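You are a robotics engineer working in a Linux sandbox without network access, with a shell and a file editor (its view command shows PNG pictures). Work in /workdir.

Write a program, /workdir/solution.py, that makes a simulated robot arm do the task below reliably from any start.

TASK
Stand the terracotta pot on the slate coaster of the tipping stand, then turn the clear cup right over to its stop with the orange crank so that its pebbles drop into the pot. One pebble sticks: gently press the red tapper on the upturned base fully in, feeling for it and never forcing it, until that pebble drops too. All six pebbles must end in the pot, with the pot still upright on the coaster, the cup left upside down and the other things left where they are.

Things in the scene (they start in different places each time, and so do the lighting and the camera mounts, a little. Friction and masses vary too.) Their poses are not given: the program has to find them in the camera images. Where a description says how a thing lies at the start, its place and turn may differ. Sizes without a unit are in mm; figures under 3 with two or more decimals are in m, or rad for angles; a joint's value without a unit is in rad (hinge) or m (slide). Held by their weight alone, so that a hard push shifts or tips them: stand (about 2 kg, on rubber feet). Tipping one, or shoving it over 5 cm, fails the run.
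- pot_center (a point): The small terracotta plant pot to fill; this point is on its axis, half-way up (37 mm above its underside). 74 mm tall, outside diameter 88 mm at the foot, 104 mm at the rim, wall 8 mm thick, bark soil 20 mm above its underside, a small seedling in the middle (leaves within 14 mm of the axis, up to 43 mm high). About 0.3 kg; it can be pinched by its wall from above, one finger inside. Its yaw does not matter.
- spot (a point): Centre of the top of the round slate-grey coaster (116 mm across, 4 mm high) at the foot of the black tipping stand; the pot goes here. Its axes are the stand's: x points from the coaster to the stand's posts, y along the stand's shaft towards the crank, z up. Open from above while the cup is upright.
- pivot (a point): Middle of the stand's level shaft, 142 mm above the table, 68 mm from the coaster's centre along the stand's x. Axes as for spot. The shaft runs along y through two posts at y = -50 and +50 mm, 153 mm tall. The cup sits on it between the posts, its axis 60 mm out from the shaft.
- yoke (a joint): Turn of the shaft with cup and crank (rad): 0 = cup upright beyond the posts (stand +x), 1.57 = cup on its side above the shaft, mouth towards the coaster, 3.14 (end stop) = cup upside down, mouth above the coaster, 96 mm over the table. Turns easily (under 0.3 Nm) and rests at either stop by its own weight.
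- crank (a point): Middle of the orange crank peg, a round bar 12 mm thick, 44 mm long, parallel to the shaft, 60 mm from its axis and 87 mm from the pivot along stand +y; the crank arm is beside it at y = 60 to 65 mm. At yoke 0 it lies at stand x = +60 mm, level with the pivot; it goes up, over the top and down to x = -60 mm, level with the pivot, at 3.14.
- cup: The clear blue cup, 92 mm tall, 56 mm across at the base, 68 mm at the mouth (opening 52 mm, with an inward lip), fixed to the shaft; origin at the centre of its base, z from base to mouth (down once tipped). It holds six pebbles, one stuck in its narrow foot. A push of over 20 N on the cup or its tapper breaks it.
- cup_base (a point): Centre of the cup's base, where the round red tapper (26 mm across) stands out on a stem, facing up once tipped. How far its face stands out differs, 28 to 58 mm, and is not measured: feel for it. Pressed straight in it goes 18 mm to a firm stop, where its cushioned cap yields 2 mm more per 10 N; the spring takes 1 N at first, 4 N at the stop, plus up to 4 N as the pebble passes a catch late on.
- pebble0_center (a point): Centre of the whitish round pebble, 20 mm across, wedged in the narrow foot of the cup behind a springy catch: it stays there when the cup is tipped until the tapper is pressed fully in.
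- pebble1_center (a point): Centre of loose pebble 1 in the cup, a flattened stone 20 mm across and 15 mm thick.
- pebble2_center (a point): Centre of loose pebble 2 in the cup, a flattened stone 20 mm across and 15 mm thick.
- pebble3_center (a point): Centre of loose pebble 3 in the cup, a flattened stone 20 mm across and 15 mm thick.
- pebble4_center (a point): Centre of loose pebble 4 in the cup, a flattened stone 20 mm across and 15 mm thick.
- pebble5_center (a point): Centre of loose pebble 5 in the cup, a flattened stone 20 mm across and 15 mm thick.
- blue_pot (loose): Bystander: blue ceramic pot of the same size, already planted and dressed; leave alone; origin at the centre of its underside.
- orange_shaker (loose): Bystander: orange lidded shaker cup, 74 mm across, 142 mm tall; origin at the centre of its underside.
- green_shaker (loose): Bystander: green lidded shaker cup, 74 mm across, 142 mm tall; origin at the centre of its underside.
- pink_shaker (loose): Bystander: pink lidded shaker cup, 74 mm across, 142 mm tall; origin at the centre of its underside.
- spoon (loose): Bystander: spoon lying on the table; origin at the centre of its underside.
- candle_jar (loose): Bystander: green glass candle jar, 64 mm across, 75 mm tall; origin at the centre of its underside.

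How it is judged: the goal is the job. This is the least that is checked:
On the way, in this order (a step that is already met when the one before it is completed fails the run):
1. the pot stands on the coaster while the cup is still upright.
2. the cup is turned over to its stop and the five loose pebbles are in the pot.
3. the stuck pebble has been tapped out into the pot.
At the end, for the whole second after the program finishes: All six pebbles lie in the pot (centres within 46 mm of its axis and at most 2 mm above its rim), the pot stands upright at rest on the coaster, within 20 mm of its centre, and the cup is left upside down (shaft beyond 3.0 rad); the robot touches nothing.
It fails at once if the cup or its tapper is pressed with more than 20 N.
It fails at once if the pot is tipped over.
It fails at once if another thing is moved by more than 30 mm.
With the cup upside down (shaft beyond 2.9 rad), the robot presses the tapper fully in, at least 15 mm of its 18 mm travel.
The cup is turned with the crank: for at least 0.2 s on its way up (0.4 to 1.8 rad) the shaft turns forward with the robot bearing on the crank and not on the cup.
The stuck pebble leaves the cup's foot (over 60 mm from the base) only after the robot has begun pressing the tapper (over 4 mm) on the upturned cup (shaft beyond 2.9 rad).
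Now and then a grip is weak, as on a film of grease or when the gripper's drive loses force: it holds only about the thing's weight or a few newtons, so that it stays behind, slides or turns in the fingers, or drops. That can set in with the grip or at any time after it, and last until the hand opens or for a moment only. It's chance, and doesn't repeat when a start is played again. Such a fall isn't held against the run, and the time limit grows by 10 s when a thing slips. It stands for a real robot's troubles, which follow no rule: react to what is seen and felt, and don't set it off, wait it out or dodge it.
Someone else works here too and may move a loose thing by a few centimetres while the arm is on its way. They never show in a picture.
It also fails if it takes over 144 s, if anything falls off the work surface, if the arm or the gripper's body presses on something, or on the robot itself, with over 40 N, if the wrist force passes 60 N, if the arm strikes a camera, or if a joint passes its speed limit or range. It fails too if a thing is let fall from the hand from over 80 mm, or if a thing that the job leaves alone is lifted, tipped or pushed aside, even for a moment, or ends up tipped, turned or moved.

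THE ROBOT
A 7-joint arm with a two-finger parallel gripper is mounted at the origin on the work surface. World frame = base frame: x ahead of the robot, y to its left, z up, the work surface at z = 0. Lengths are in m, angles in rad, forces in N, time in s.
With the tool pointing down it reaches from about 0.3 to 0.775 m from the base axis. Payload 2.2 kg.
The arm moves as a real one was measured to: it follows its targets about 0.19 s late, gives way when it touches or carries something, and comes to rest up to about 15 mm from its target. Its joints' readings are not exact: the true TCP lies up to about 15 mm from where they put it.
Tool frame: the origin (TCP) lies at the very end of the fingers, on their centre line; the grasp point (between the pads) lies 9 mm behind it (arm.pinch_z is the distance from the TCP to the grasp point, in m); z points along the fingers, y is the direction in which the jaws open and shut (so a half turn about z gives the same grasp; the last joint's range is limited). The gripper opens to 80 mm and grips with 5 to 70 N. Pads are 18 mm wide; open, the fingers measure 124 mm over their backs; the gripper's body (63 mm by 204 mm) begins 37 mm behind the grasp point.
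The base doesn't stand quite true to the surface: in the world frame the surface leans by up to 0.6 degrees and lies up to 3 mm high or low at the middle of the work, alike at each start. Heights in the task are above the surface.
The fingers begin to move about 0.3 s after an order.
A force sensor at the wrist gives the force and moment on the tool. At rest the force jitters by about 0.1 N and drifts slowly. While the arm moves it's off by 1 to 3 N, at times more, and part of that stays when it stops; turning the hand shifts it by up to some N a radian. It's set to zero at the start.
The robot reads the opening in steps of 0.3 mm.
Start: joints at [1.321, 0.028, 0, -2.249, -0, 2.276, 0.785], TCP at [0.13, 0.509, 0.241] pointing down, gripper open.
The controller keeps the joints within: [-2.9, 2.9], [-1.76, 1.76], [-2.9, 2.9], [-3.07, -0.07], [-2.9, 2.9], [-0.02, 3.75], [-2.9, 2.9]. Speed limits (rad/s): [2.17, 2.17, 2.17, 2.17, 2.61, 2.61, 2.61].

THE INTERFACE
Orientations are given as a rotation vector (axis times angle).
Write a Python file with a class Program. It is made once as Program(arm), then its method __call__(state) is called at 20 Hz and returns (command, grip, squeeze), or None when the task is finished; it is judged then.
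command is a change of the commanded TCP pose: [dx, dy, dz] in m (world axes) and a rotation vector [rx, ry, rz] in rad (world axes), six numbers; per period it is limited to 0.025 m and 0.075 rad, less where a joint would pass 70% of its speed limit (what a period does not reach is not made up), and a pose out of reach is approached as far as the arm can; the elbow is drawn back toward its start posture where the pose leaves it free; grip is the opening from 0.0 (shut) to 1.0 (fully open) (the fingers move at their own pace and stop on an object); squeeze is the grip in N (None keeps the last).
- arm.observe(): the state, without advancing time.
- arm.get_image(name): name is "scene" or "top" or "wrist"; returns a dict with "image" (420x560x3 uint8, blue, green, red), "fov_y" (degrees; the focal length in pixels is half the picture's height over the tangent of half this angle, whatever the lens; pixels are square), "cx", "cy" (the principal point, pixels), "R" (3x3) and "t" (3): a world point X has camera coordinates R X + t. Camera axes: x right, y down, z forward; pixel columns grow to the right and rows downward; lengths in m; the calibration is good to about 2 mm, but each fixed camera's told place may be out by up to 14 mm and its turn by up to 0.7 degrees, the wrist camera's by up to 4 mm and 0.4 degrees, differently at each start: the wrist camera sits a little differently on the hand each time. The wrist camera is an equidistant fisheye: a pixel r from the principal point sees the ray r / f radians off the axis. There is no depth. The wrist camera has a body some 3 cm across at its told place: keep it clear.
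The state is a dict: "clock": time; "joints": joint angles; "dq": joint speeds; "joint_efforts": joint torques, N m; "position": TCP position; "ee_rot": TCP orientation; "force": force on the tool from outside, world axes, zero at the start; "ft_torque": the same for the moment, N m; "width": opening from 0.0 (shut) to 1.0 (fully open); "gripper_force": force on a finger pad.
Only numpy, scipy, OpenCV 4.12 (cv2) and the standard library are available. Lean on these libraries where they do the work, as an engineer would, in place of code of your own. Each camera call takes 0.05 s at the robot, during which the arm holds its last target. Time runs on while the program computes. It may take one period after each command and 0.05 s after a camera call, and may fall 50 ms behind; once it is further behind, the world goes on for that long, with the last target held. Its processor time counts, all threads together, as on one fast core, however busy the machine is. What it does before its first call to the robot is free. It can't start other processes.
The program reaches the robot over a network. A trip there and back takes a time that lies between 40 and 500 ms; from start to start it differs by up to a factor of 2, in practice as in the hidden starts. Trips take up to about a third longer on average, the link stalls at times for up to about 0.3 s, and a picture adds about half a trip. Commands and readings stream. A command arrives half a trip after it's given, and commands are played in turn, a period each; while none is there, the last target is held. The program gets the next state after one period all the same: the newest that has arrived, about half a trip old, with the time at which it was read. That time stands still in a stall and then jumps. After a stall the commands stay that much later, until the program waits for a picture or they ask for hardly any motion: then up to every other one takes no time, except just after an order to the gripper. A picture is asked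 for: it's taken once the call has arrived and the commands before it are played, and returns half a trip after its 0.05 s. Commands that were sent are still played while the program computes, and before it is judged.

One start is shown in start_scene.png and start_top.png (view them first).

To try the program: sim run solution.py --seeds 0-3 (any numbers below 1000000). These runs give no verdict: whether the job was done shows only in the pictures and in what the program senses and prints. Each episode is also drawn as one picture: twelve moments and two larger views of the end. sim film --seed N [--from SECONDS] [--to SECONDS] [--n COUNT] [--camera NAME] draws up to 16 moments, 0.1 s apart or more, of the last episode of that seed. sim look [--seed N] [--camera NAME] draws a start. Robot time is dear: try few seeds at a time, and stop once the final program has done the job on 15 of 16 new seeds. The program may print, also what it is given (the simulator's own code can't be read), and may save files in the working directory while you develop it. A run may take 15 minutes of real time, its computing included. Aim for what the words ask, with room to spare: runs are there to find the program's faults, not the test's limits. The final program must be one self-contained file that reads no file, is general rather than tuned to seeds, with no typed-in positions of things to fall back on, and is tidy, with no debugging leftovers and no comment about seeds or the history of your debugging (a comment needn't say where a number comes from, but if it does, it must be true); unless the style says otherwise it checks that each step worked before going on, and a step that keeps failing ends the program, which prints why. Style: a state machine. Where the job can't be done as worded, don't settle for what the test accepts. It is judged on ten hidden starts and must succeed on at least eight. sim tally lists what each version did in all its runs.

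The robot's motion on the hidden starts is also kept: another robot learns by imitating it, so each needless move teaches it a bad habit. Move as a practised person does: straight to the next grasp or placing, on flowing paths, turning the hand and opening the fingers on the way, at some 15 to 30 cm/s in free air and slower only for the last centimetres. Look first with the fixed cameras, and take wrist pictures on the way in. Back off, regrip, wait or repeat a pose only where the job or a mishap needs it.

View /workdir/start_scene.png

View /workdir/start_top.png

```bash
cd /workdir; ls -la; sim --help; sim run --help; sim look --help; sim film --help; nproc; python3 -V; pip list 2>/dev/null
```

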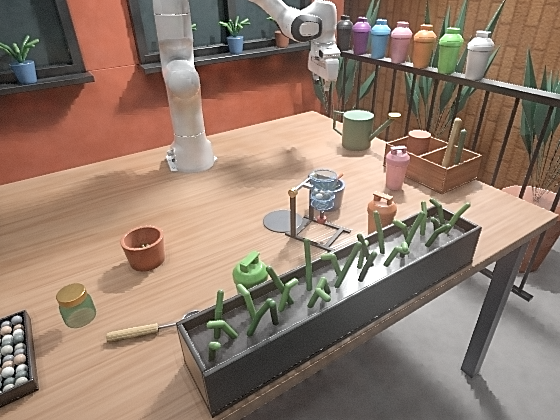

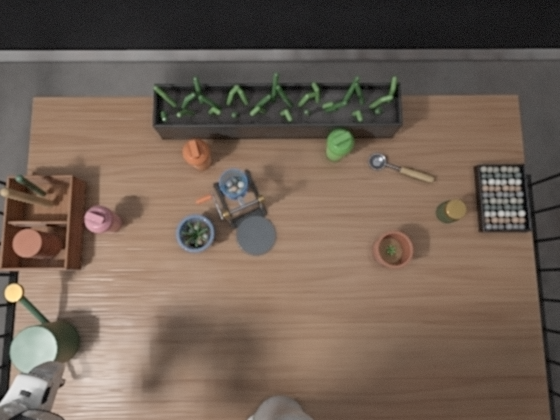

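```text
total 704
drwxr-xr-x  3 agent agent   4096 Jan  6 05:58 .
drwxr-xr-x 23 root  root    4096 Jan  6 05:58 ..
drwxr-xr-x  2 agent agent   4096 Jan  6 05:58 pics
-rw-r--r--  1 agent agent 402986 Jan  1  1970 start_scene.png
-rw-r--r--  1 agent agent 301567 Jan  1  1970 start_top.png
usage: sim [-h] {run,look,film,tally} ...

positional arguments:
  {run,look,film,tally}

options:
  -h, --help            show this help message and exit
usage: sim run [-h] [--seeds SEEDS] [--film] program

positional arguments:
  program

options:
  -h, --help     show this help message and exit
  --seeds SEEDS
  --film
usage: sim look [-h] [--seed SEED] [--camera CAMERA]

options:
  -h, --help       show this help message and exit
  --seed SEED
  --camera CAMERA
usage: sim film [-h] [--seed SEED] [--from START] [--to STOP] [--n N]
                [--camera CAMERA]

options:
  -h, --help       show this help message and exit
  --seed SEED
  --from START
  --to STOP
  --n N
  --camera CAMERA
4
Python 3.13.15
```

```bash
cd /workdir; ls pics; mkdir -p dev data; cat > dev/grab.py <<'E'
import numpy as np, cv2, pickle, time, os, glob
class Program:
    def __init__(s, arm):
        s.arm=arm
        print([a for a in dir(arm) if not a.startswith('__')], arm.pinch_z)
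    def __call__(s, st):
        d={n:s.arm.get_image(n) for n in ('top','scene','wrist')}
        d['state']=st
        k=len(glob.glob('/workdir/data/start*.pkl'))
        pickle.dump(d,open('/workdir/data/start_%d.pkl'%int(time.time()*1000),'wb'))
        np.set_printoptions(precision=4,suppress=True)
        print(st)
        for n in ('top','scene','wrist'):
            c=d[n]; print(n,c['fov_y'],c['cx'],c['cy'],-c['R'].T@c['t'],c['R'].ravel(), list(c))
        print(s.arm.observe()['clock'])
        return None
E
time sim run dev/grab.py --seeds 0-1; ls pics data; sim look --seed 2; sim tally
```

```text
seed 0: ran (3.42 s)
  peaks (forces smoothed over 0.04 s; joint_speed as a share of its limit): {'wrist_N': 0.04, 'joint_speed': 0.0}
  printed:
    ['PlanningError', 'get_image', 'observe', 'pinch_z'] 0.0088
    {'clock': 0.0, 'joints': array([ 1.3209,  0.0266, -0.0014, -2.2481, -0.    ,  2.2765,  0.7854]), 'dq': array([-0.0029, -0.0006, -0.0023, -0.0002,  0.0013,  0.0046,  0.0004]), 'joint_efforts': array([  0.1054, -28.7468,   0.216 ,  20.7238,   0.4678,   2.2123,
            -0.0561]), 'position': array([0.1306, 0.5089, 0.242 ]), 'ee_rot': array([-2.4815, -1.925 , -0.0022]), 'force': array([0., 0., 0.]), 'ft_torque': array([-0.0019, -0.0012, -0.0029]), 'gripper_force': 0.0, 'width': 0.9994285714285716}
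    top 52.45751669183045 275.90601557732657 211.142771928864 [0.3976 0.0004 1.257 ] [ 0.0053 -1.      0.0051 -0.9878 -0.006  -0.1553  0.1553 -0.0042 -0.9879] ['image', 'fov_y', 'cx', 'cy', 'R', 't']
    scene 56.81218625034661 279.34598337519844 203.40448666262702 [ 1.3357 -0.4737  0.6532] [ 0.5154  0.857   0.0021  0.4394 -0.2621 -0.8592 -0.7357  0.4438 -0.5116] ['image', 'fov_y', 'cx', 'cy', 'R', 't']
    wrist 58.64423966543892 280.76368535127256 212.0477241144027 [0.1451 0.5876 0.3344] [ 0.9686 -0.2487 -0.0002 -0.2319 -0.9035  0.3605 -0.0898 -0.3491 -0.9328] ['image', 'fov_y', 'cx', 'cy', 'R', 't']
    1.8667
seed 1: ran (3.25 s)
  peaks (forces smoothed over 0.04 s; joint_speed as a share of its limit): {'wrist_N': 0.04, 'joint_speed': 0.0}
  printed:
    ['PlanningError', 'get_image', 'observe', 'pinch_z'] 0.0088
    {'clock': 0.0, 'joints': array([ 1.3209,  0.0266, -0.0014, -2.2481,  0.    ,  2.2765,  0.7854]), 'dq': array([-0.0024,  0.0005,  0.0031,  0.0022,  0.0017,  0.0024,  0.0012]), 'joint_efforts': array([  0.1066, -28.738 ,   0.2202,  20.7342,   0.4756,   2.2157,
            -0.0563]), 'position': array([0.1306, 0.5089, 0.242 ]), 'ee_rot': array([-2.4815, -1.925 , -0.0022]), 'force': array([0., 0., 0.]), 'ft_torque': array([ 0.0028, -0.0065,  0.0019]), 'gripper_force': 0.0, 'width': 0.9994285714285716}
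    top 52.45751669183045 275.90601557732657 211.142771928864 [0.3869 0.0239 1.2325] [ 0.0146 -0.9995  0.0266 -0.9868 -0.0187 -0.1606  0.161  -0.0239 -0.9867] ['image', 'fov_y', 'cx', 'cy', 'R', 't']
    scene 56.81218625034661 279.34598337519844 203.40448666262702 [ 1.3233 -0.4507  0.6459] [ 0.5239  0.8515 -0.0192  0.4552 -0.299  -0.8387 -0.7199  0.4307 -0.5443] ['image', 'fov_y', 'cx', 'cy', 'R', 't']
    wrist 58.64423966543892 280.76368535127256 212.0477241144027 [0.1451 0.5876 0.3344] [ 0.9686 -0.2487 -0.0002 -0.2319 -0.9035  0.3605 -0.0898 -0.3491 -0.9328] ['image', 'fov_y', 'cx', 'cy', 'R', 't']
    1.7417
2 run
data:
start_1799215121433.pkl
start_1799215121544.pkl

pics:
picture: /workdir/pics/look_1.png
version 1, dev/grab.py: 2 runs, on seeds 0-1; peak wrist force 0 N, highest fall 0 mm, largest shift of a thing to be left alone 0 mm
The program as it stands hasn't run.

real	0m13.282s
user	0m0.027s
sys	0m0.000s
```

```bash
cd /workdir; for s in 3 4 5 6 7 8 9 10; do sim look --seed $s --camera top; done; sim look --seed 3 --camera wrist;  python3 -c "
import cv2,glob
for f in sorted(glob.glob('pics/*')): print(f,cv2.imread(f).shape)"
```

View /workdir/pics/look_1.png

```text
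picture: /workdir/pics/look_2.png
picture: /workdir/pics/look_3.png
picture: /workdir/pics/look_4.png
picture: /workdir/pics/look_5.png
picture: /workdir/pics/look_6.png
picture: /workdir/pics/look_7.png
picture: /workdir/pics/look_8.png
picture: /workdir/pics/look_9.png
picture: /workdir/pics/look_10.png
pics/look_1.png (420, 560, 3)
pics/look_10.png (420, 560, 3)
pics/look_2.png (420, 560, 3)
pics/look_3.png (420, 560, 3)
pics/look_4.png (420, 560, 3)
pics/look_5.png (420, 560, 3)
pics/look_6.png (420, 560, 3)
pics/look_7.png (420, 560, 3)
pics/look_8.png (420, 560, 3)
pics/look_9.png (420, 560, 3)
```

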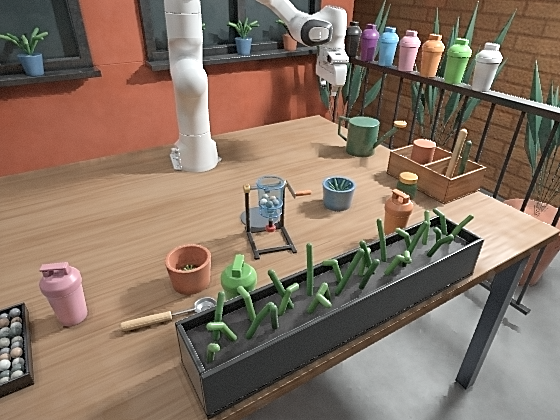

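```bash
cd /workdir; python3 -c "
import cv2,glob,numpy as np,pickle
ims=[cv2.imread('pics/look_%d.png'%i) for i in range(2,10)]
ims=[cv2.resize(i[70:330,70:490],None,fx=1.6,fy=1.6,interpolation=cv2.INTER_CUBIC) for i in ims]
cv2.imwrite('data/m.png',np.vstack([np.hstack(ims[i:i+2]) for i in range(0,8,2)]))
d=pickle.load(open(sorted(glob.glob('data/start*'))[0],'rb'))
a=cv2.resize(d['top']['image'][130:290,160:320],None,fx=5,fy=5,interpolation=cv2.INTER_CUBIC)
b=cv2.resize(d['scene']['image'][130:290,220:380],None,fx=5,fy=5,interpolation=cv2.INTER_CUBIC)
cv2.imwrite('data/z.png',np.hstack([a,b]))
"
```

View /workdir/data/m.png

View /workdir/data/z.png

View /workdir/pics/look_10.png

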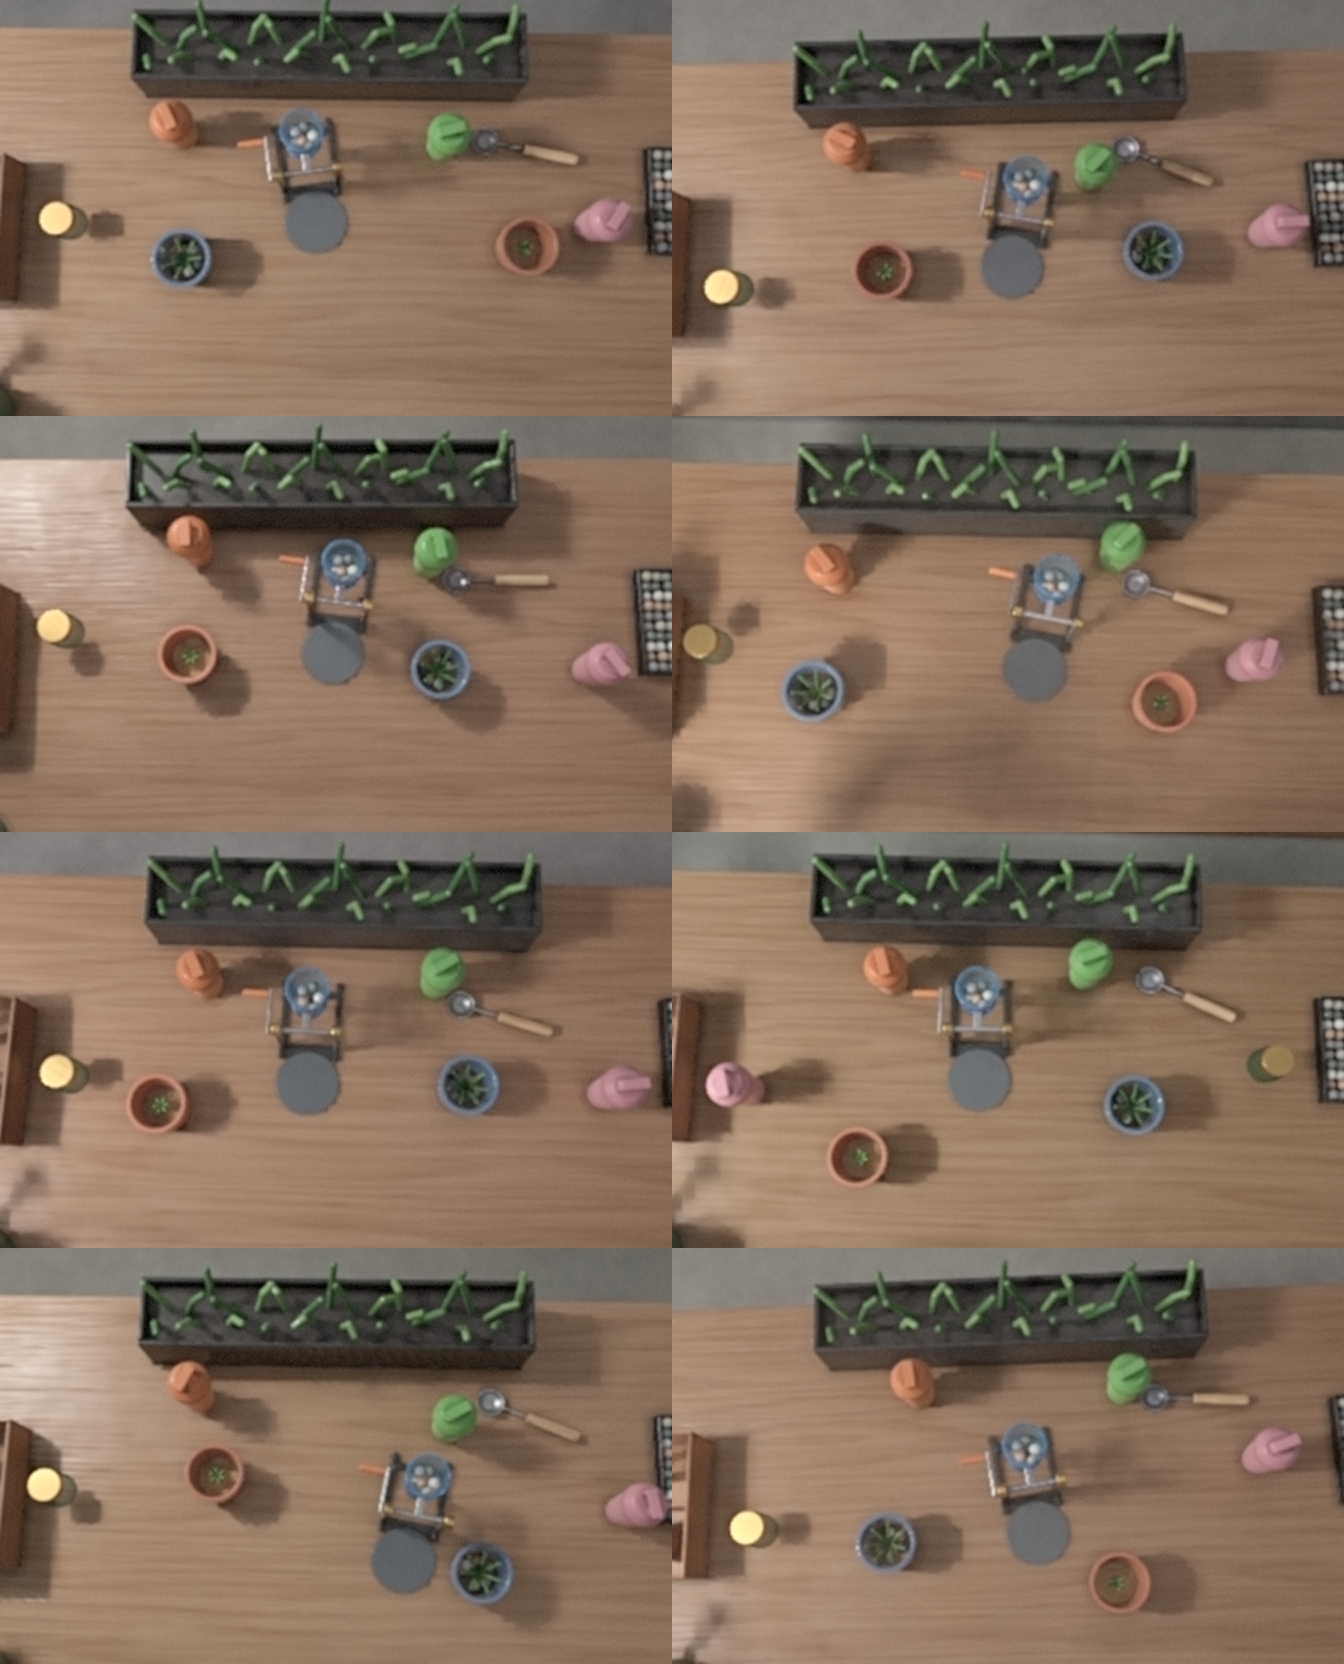

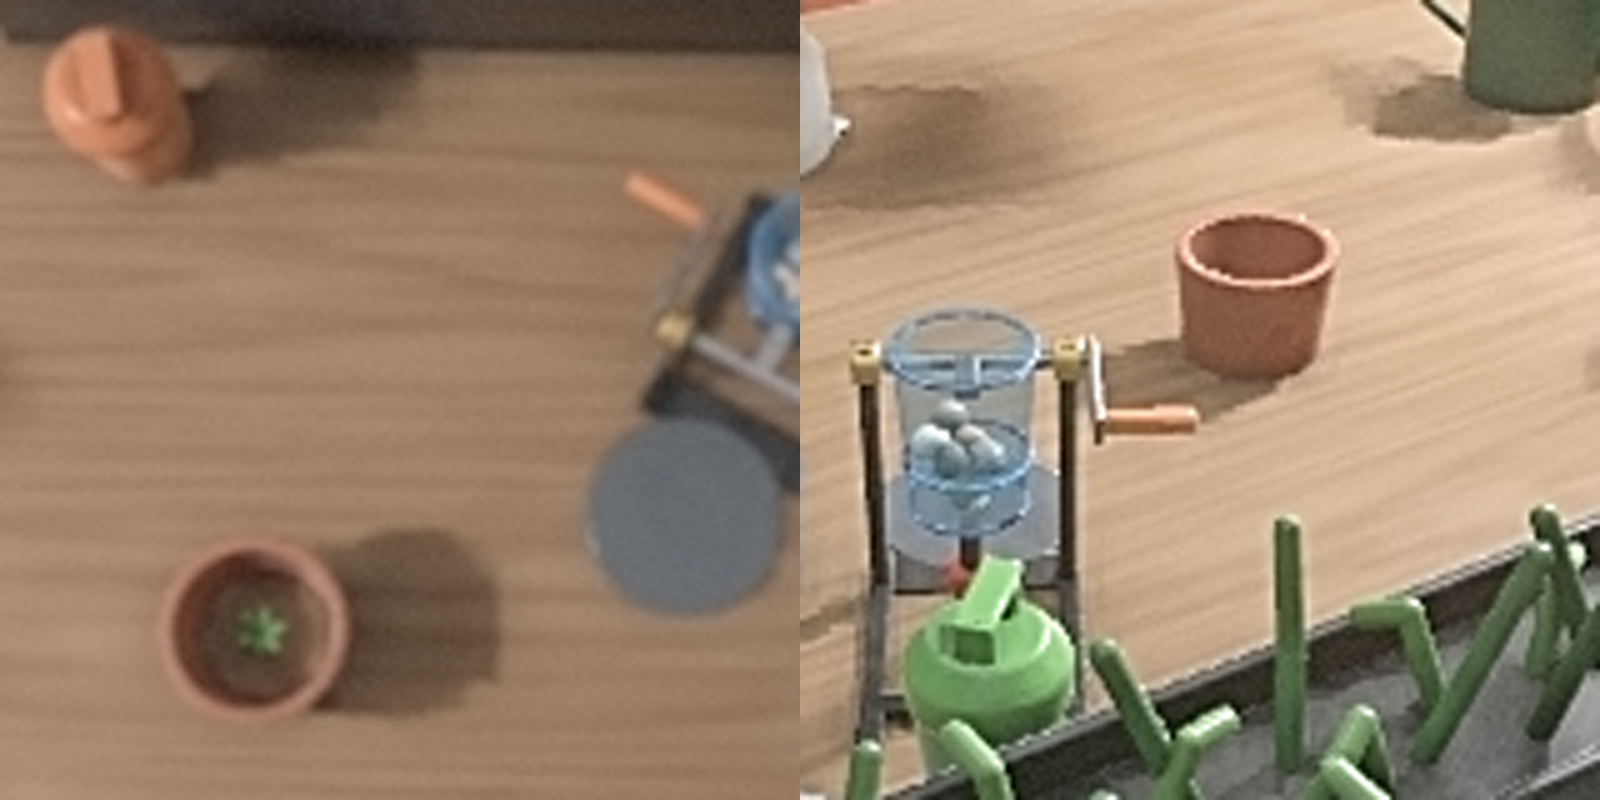

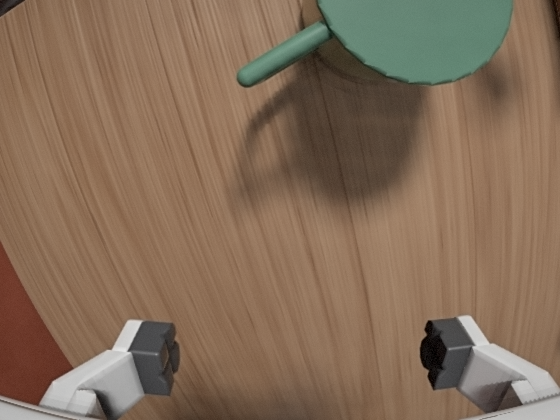

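```bash
cd /workdir; mkdir -p data/looks; for i in 2 3 4 5 6 7 8 9; do cp pics/look_$i.png data/looks/top_$((i+1)).png; done; for s in $(seq 11 42); do f=$(sim look --seed $s --camera top | cut -d' ' -f2); cp $f data/looks/top_$s.png; done; python3 -c "
import cv2,glob,numpy as np,pickle
ims=[cv2.imread('data/looks/top_%d.png'%i)[90:330,90:470] for i in range(11,43)]
cv2.imwrite('data/m.png',np.vstack([np.hstack(ims[i:i+4]) for i in range(0,32,4)]))"
```

View /workdir/data/m.png

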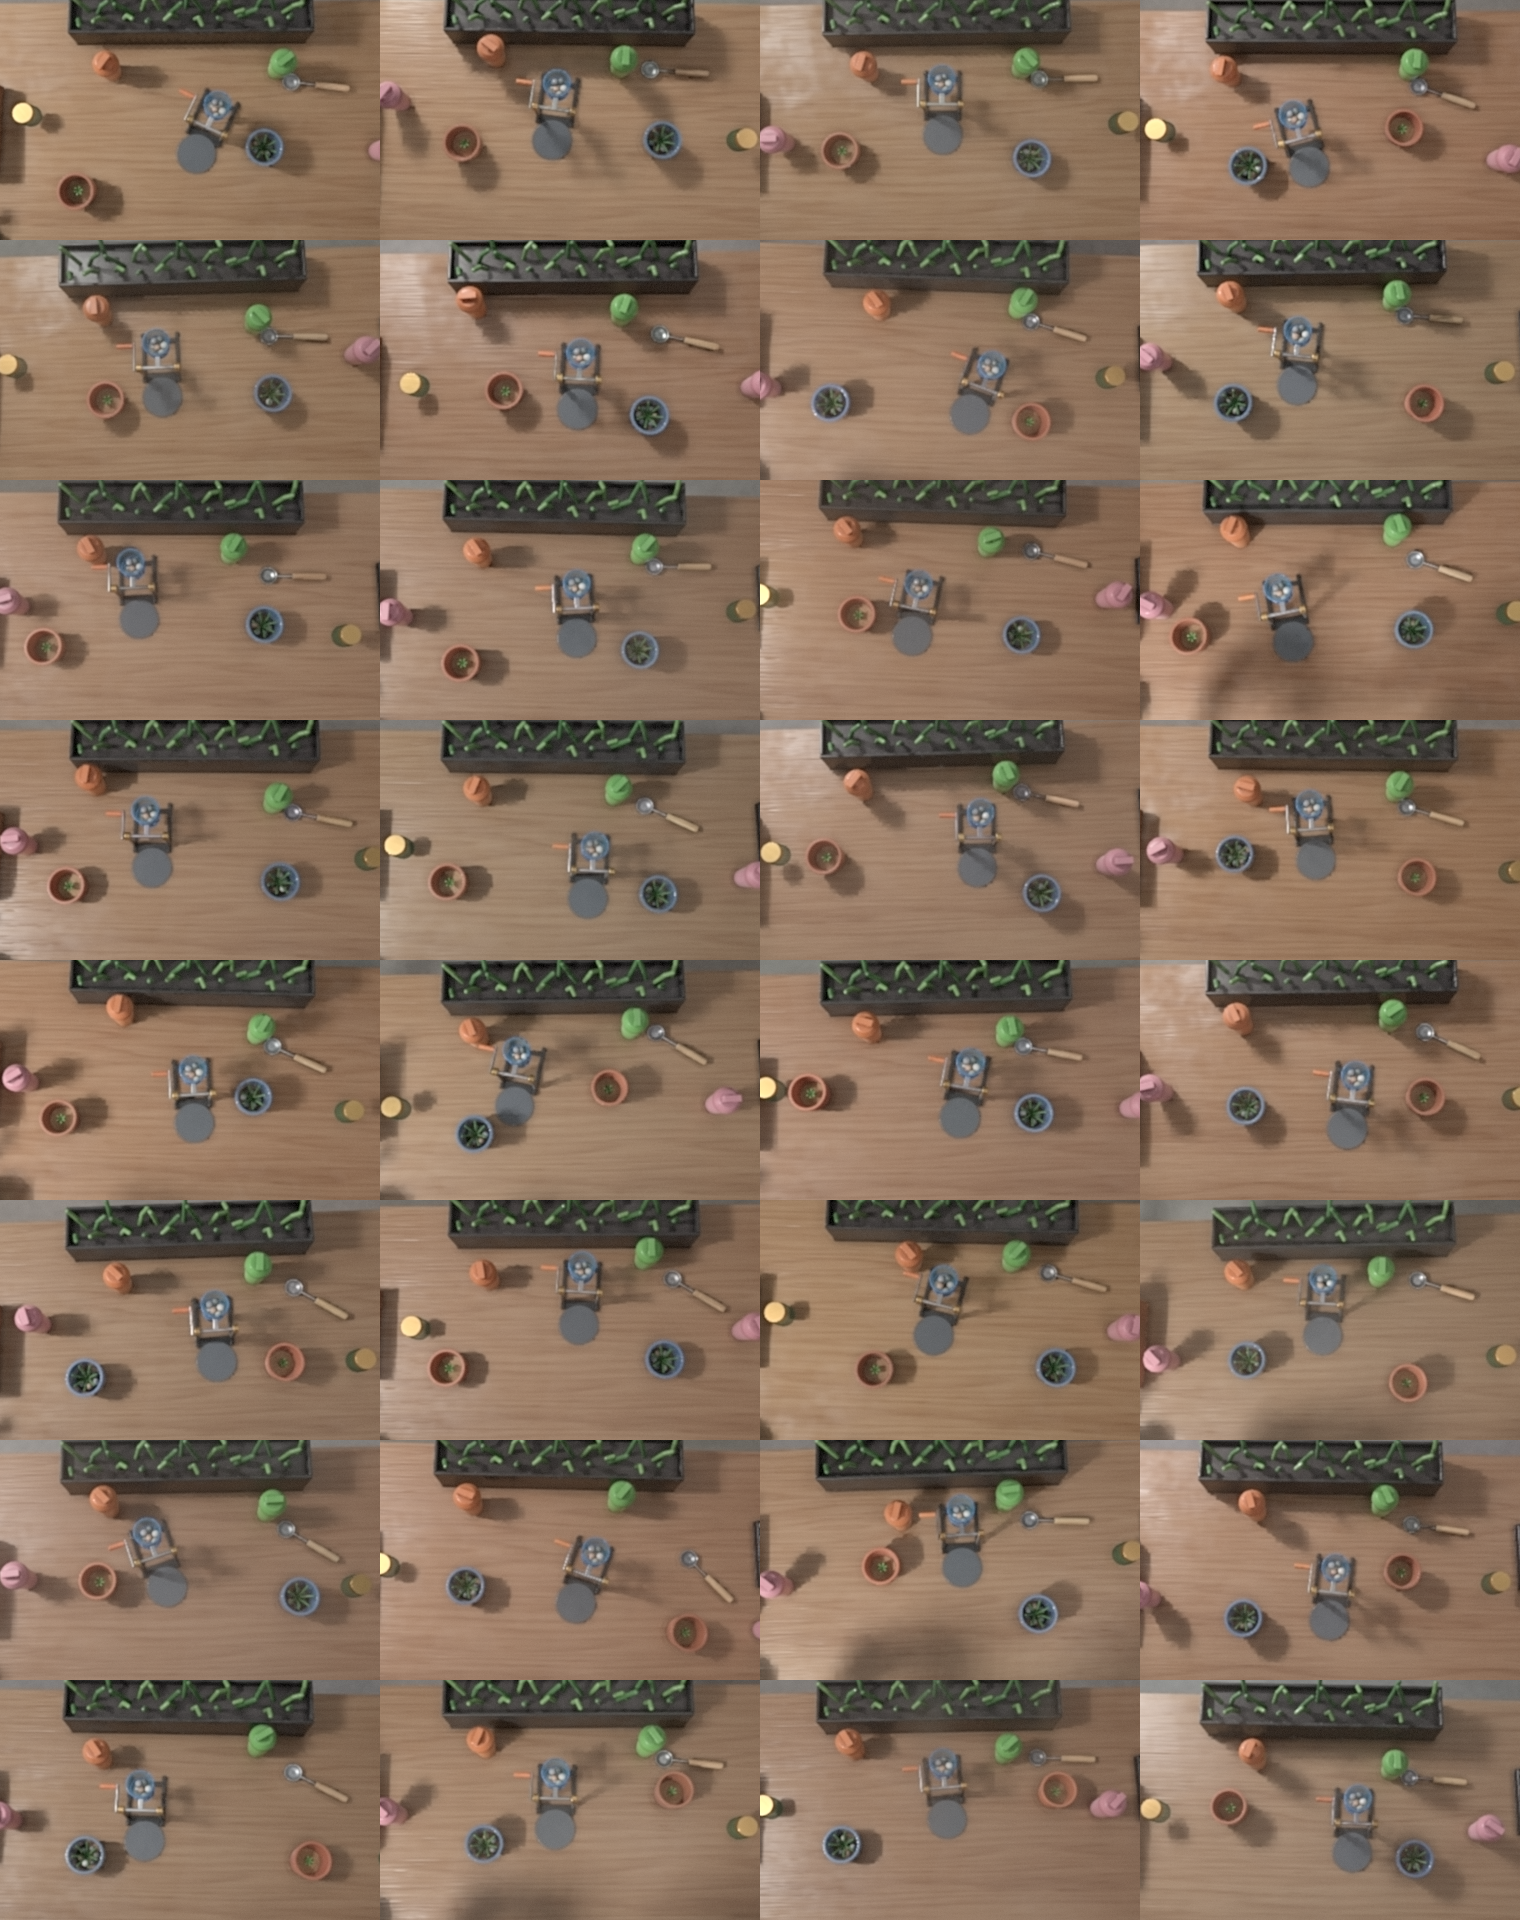

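```bash
cd /workdir; cat > dev/vis0.py <<'E'
import numpy as np, cv2
from scipy.spatial.transform import Rotation as Rot
class View:
    def __init__(s, shot, fisheye=False):
        s.image=shot['image']; s.R=np.asarray(shot['R']); s.t=np.asarray(shot['t'])
        s.f=s.image.shape[0]/2/np.tan(np.radians(shot['fov_y'])/2)
        s.c=np.array([shot['cx'],shot['cy']]); s.fisheye=fisheye; s.eye=-s.R.T@s.t
        lg=np.log(s.image.astype(np.float32)+8)
        s.red=lg[...,2]-lg[...,1]; s.warm=lg[...,2]-lg[...,0]; s.lum=lg.mean(2); s.log=lg
    def project(s,X):
        c=np.asarray(X)@s.R.T+s.t
        if s.fisheye:
            r=np.hypot(c[...,0],c[...,1])+1e-12
            return s.c+c[...,:2]*(s.f*np.arctan2(r,c[...,2])/r)[...,None]
        return s.c+s.f*c[...,:2]/c[...,2:]
    def plan(s,img,z,lo,hi,step):
        x,y=np.meshgrid(np.arange(lo[0],hi[0],step),np.arange(lo[1],hi[1],step),indexing='ij')
        uv=s.project(np.dstack([x,y,np.full_like(x,z)])).astype(np.float32)
        return cv2.remap(img,uv,None,cv2.INTER_LINEAR,borderMode=cv2.BORDER_REPLICATE)
STEP=0.003; LO=np.array([0.22,-0.56]); HI=np.array([0.80,0.56])
def ring(img,r0,r1,step=STEP):
    n=int(r1/step)+1; g=np.arange(-n,n+1)*step; r=np.hypot(*np.meshgrid(g,g))
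    k=((r>=r0)&(r<=r1)).astype(np.float32)
    return cv2.filter2D(img,-1,k/k.sum(),borderType=cv2.BORDER_REPLICATE)
def peak(score):
    ij=np.unravel_index(np.argmax(score),score.shape)
    s2=score.copy(); cv2.circle(s2,(int(ij[1]),int(ij[0])),15,-9,-1)
    return LO+STEP*np.array(ij),score[ij],s2.max()
def coarse(v):
    red=v.plan(v.red,0.074,LO,HI,STEP); 
    rim=ring(red,0.043,0.051)
    low=v.plan(v.red,0.04,LO,HI,STEP)
    sc=np.minimum(rim-ring(red,0.058,0.068),0.5*(rim-ring(low,0,0.012)))
    sc=np.minimum(sc,rim-np.median(red))
    pot=peak(sc)
    warm=v.plan(v.warm,0.004,LO,HI,STEP); lum=v.plan(v.lum,0.004,LO,HI,STEP); red=v.plan(v.red,0.004,LO,HI,STEP)
    grey=((warm<0.05)&(warm>-0.35)&(np.abs(red+0.06)<0.12)).astype(np.float32)
    m=ring(lum,0,0.05); sd=np.sqrt(np.maximum(ring(lum*lum,0,0.05)-m*m,0))
    co=peak(ring(grey,0,0.056)-ring(grey,0.061,0.072)-sd)
    yaws=np.radians(np.arange(-180,180,1.))
    def samp(img,P):
        P=np.array(P); c,s=np.cos(yaws)[:,None],np.sin(yaws)[:,None]
        X=np.dstack([co[0][0]+c*P[:,0]-s*P[:,1],co[0][1]+s*P[:,0]+c*P[:,1],P[:,2]+0*c])
        return cv2.remap(img,v.project(X).astype(np.float32),None,cv2.INTER_LINEAR).mean(1)
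    a=np.linspace(0,6.28,24)
    cup=np.c_[.128+.029*np.cos(a),.029*np.sin(a),0*a+.18]
    out=np.c_[.128+.042*np.cos(a),.042*np.sin(a),0*a+.18]
    sy=samp(v.warm,out)-samp(v.warm,cup)+samp(v.red,[[.128,y,.142] for y in np.linspace(.072,.102,6)])
    return pot,co,yaws[np.argmax(sy)],sy.max()
E
cat > dev/t0.py <<'E'
import sys; sys.path.insert(0,'dev')
from vis0 import *
import pickle,glob,time
d=pickle.load(open(sorted(glob.glob('data/start*'))[0],'rb'))
ims=[]
for i in range(3,43):
    s=dict(d['top']); s['image']=cv2.imread('data/looks/top_%d.png'%i); t=time.time(); v=View(s)
    pot,co,yaw,sy=coarse(v); t=time.time()-t
    print(i,np.round(pot[0],3),'%.2f %.2f'%pot[1:],np.round(co[0],3),'%.2f %.2f'%co[1:],'%.0f %.2f %.3f'%(np.degrees(yaw),sy,t))
E
python3 dev/t0.py
```

```text
3 [ 0.547 -0.359] 0.08 0.03 [0.61  0.022] 0.86 0.41 10 0.48 0.070
4 [0.502 0.196] 0.16 0.04 [ 0.526 -0.023] 0.89 0.41 -8 0.59 0.052
5 [0.556 0.238] 0.16 0.04 [ 0.583 -0.011] 0.84 0.43 -7 0.66 0.049
6 [ 0.487 -0.293] 0.09 0.03 [ 0.55  -0.065] 0.86 0.51 -13 0.59 0.048
7 [0.499 0.286] 0.17 0.04 [0.556 0.037] 0.89 0.46 -1 0.62 0.050
8 [0.409 0.235] 0.14 0.04 [0.562 0.037] 0.88 0.44 0 0.62 0.048
9 [0.58 0.19] 0.14 0.05 [ 0.442 -0.14 ] 0.87 0.38 -9 0.66 0.048
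10 [ 0.397 -0.212] 0.10 0.03 [ 0.49  -0.068] 0.90 0.41 13 0.65 0.051
11 [0.388 0.289] 0.15 0.04 [ 0.505 -0.038] 0.88 0.35 -21 0.50 0.049
12 [0.517 0.28 ] 0.14 0.04 [0.547 0.034] 0.84 0.44 -5 0.57 0.048
13 [0.496 0.283] 0.11 0.04 [0.559 0.004] 0.85 0.46 3 0.50 0.048
14 [ 0.559 -0.224] 0.13 0.06 [0.469 0.046] 0.85 0.38 18 0.57 0.048
15 [0.472 0.211] 0.13 0.04 [0.493 0.061] 0.82 0.40 7 0.62 0.049
16 [0.496 0.163] 0.14 0.06 [ 0.463 -0.038] 0.83 0.42 0 0.65 0.048
17 [ 0.421 -0.245] 0.10 0.03 [ 0.445 -0.074] 0.88 0.42 -22 0.63 0.050
18 [ 0.463 -0.281] 0.15 0.03 [0.532 0.079] 0.83 0.38 -4 0.53 0.048
19 [0.454 0.382] 0.13 0.03 [0.547 0.136] 0.88 0.47 2 0.73 0.048
20 [0.412 0.277] 0.16 0.04 [ 0.493 -0.035] 0.89 0.40 2 0.53 0.051
21 [0.544 0.238] 0.12 0.03 [0.496 0.097] 0.81 0.35 -12 0.52 0.050
22 [0.487 0.367] 0.14 0.03 [0.484 0.094] 0.85 0.37 13 0.60 0.048
23 [0.46  0.319] 0.18 0.06 [0.523 0.097] 0.89 0.42 2 0.66 0.048
24 [0.469 0.316] 0.15 0.04 [ 0.433 -0.068] 0.86 0.41 -4 0.60 0.049
25 [0.535 0.331] 0.13 0.03 [ 0.523 -0.098] 0.84 0.44 3 0.55 0.049
26 [ 0.481 -0.263] 0.09 0.05 [0.544 0.028] 0.83 0.43 7 0.56 0.049
27 [0.481 0.34 ] 0.13 0.04 [ 0.481 -0.029] 0.89 0.35 7 0.47 0.048
28 [ 0.562 -0.131] 0.12 0.04 [0.529 0.145] 0.78 0.38 -10 0.65 0.049
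29 [0.55  0.373] 0.18 0.04 [ 0.496 -0.047] 0.89 0.42 -8 0.58 0.049
30 [ 0.535 -0.281] 0.10 0.03 [ 0.463 -0.071] 0.86 0.41 -3 0.54 0.049
31 [ 0.469 -0.281] 0.12 0.05 [ 0.484 -0.095] 0.90 0.44 8 0.68 0.049
32 [0.448 0.319] 0.18 0.05 [ 0.592 -0.041] 0.90 0.43 -1 0.55 0.048
33 [0.448 0.187] 0.14 0.04 [0.562 0.031] 0.90 0.43 -12 0.65 0.044
34 [ 0.418 -0.233] 0.10 0.04 [0.556 0.007] 0.86 0.45 -1 0.60 0.037
35 [0.523 0.235] 0.13 0.03 [0.523 0.052] 0.88 0.52 21 0.58 0.037
36 [ 0.385 -0.335] 0.09 0.02 [ 0.478 -0.035] 0.88 0.40 -21 0.58 0.037
37 [0.571 0.172] 0.16 0.04 [ 0.586 -0.05 ] 0.89 0.42 3 0.55 0.037
38 [ 0.55  -0.221] 0.11 0.04 [ 0.427 -0.017] 0.84 0.36 -4 0.61 0.037
39 [ 0.418 -0.35 ] 0.13 0.05 [0.484 0.118] 0.89 0.41 -1 0.66 0.036
40 [ 0.613 -0.308] 0.09 0.04 [0.517 0.028] 0.94 0.46 -1 0.59 0.036
41 [ 0.613 -0.317] 0.09 0.05 [ 0.547 -0.008] 0.85 0.43 6 0.52 0.036
42 [0.565 0.265] 0.13 0.04 [ 0.451 -0.083] 0.86 0.45 -1 0.60 0.037
```

```bash
cd /workdir; (cat dev/vis0.py; cat <<'E'
import pickle,time
def hand(yaw): return Rot.from_euler('z',yaw)*Rot.from_euler('x',np.pi)
class Program:
    def __init__(s,arm): s.arm=arm; s.g=None; s.log=[]; s.shots=[]; s.grip=1.0
    def __call__(s,st):
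        s.st=st
        if s.g is None:
            s.p=st['position'].copy(); s.r=Rot.from_rotvec(st['ee_rot']); s.g=s.run()
        try: p,r=next(s.g)
        except StopIteration:
            pickle.dump((s.log,s.shots),open('/workdir/data/exp_%d.pkl'%int(time.time()*1000),'wb')); return None
        c=np.r_[p-s.p,(r*s.r.inv()).as_rotvec()]; s.p=p; s.r=r
        s.log.append(dict(st,cmd=p.copy(),cr=r.as_rotvec()))
        return c,s.grip,20
    def go(s,p,r,T,w=12):
        p0,r0=s.p,s.r; dr=(r*r0.inv()).as_rotvec(); n=int(T*20)
        for i in range(1,n+1):
            u=i/n; u=u*u*(3-2*u); yield p0+u*(p-p0),Rot.from_rotvec(u*dr)*r0
        for i in range(w): yield s.p,s.r
    def lin(s,d,T):
        n=int(T*20)
        for i in range(n): yield s.p+np.array(d)/n,s.r
        for i in range(16): yield s.p,s.r
    def shot(s,n='wrist'):
        d=s.arm.get_image(n); d['state']=s.arm.observe(); d['name']=n; d['k']=len(s.log); s.shots.append(d); return d
    def run(s):
        v=View(s.shot('top')); s.shot()
        pot,co,yaw,_=coarse(v); print(pot,co,yaw)
        Rs=Rot.from_euler('z',yaw); S=lambda *x: np.r_[co[0],0]+Rs.apply(x)
        r=hand(yaw+np.pi/2); P=np.r_[pot[0],0]+Rs.apply([-.048,0,0])
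        s.grip=0.5
        yield from s.go(P+[0,0,.2],r,2.5,0); s.shot()
        yield from s.go(s.p,r,.5,0); s.shot()
        yield from s.go(P+[0,0,.12],r,1.); s.shot()
        yield from s.go(P+[0,0,.24],r,1.,0)
        yield from s.go(S(-.048,0,.24),r,1.5); s.shot()
        yield from s.go(S(.04,.05,.25),r,1.); s.shot()
        yield from s.go(S(.128,.09,.21),r,1.); s.shot(); s.shot('scene')
        s.grip=0
        yield from s.go(S(.008,0,.33),r,1.5); s.shot()
        yield from s.lin([0,0,-.04],2.5)
        yield from s.lin([0,0,-.02],3)
        yield from s.lin([0,0,.03],2)
        yield from s.lin([.03,0,0],2)
        yield from s.lin([0,.03,0],2)
        yield from s.lin([-.03,-.03,0],2)
E
) > dev/exp1.py; sim run dev/exp1.py --seeds 19; python3 -c "import matplotlib" 
```

```text
seed 19: ran (39.95 s, 0.08 s of it while the program computed)
  peaks (forces smoothed over 0.04 s; joint_speed as a share of its limit): {'wrist_N': 1.39, 'joint_speed': 0.29}
  printed:
    (array([0.475, 0.385]), np.float32(0.1319851), np.float32(0.03573437)) (array([0.568, 0.139]), np.float32(0.88548166), np.float32(0.47021636)) 0.03490658503988659
seed 19 drawn, picture: /workdir/pics/film_3_19.png
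1 run
Traceback (most recent call last):
  File "<string>", line 1, in <module>
    import matplotlib
ModuleNotFoundError: No module named 'matplotlib'
```

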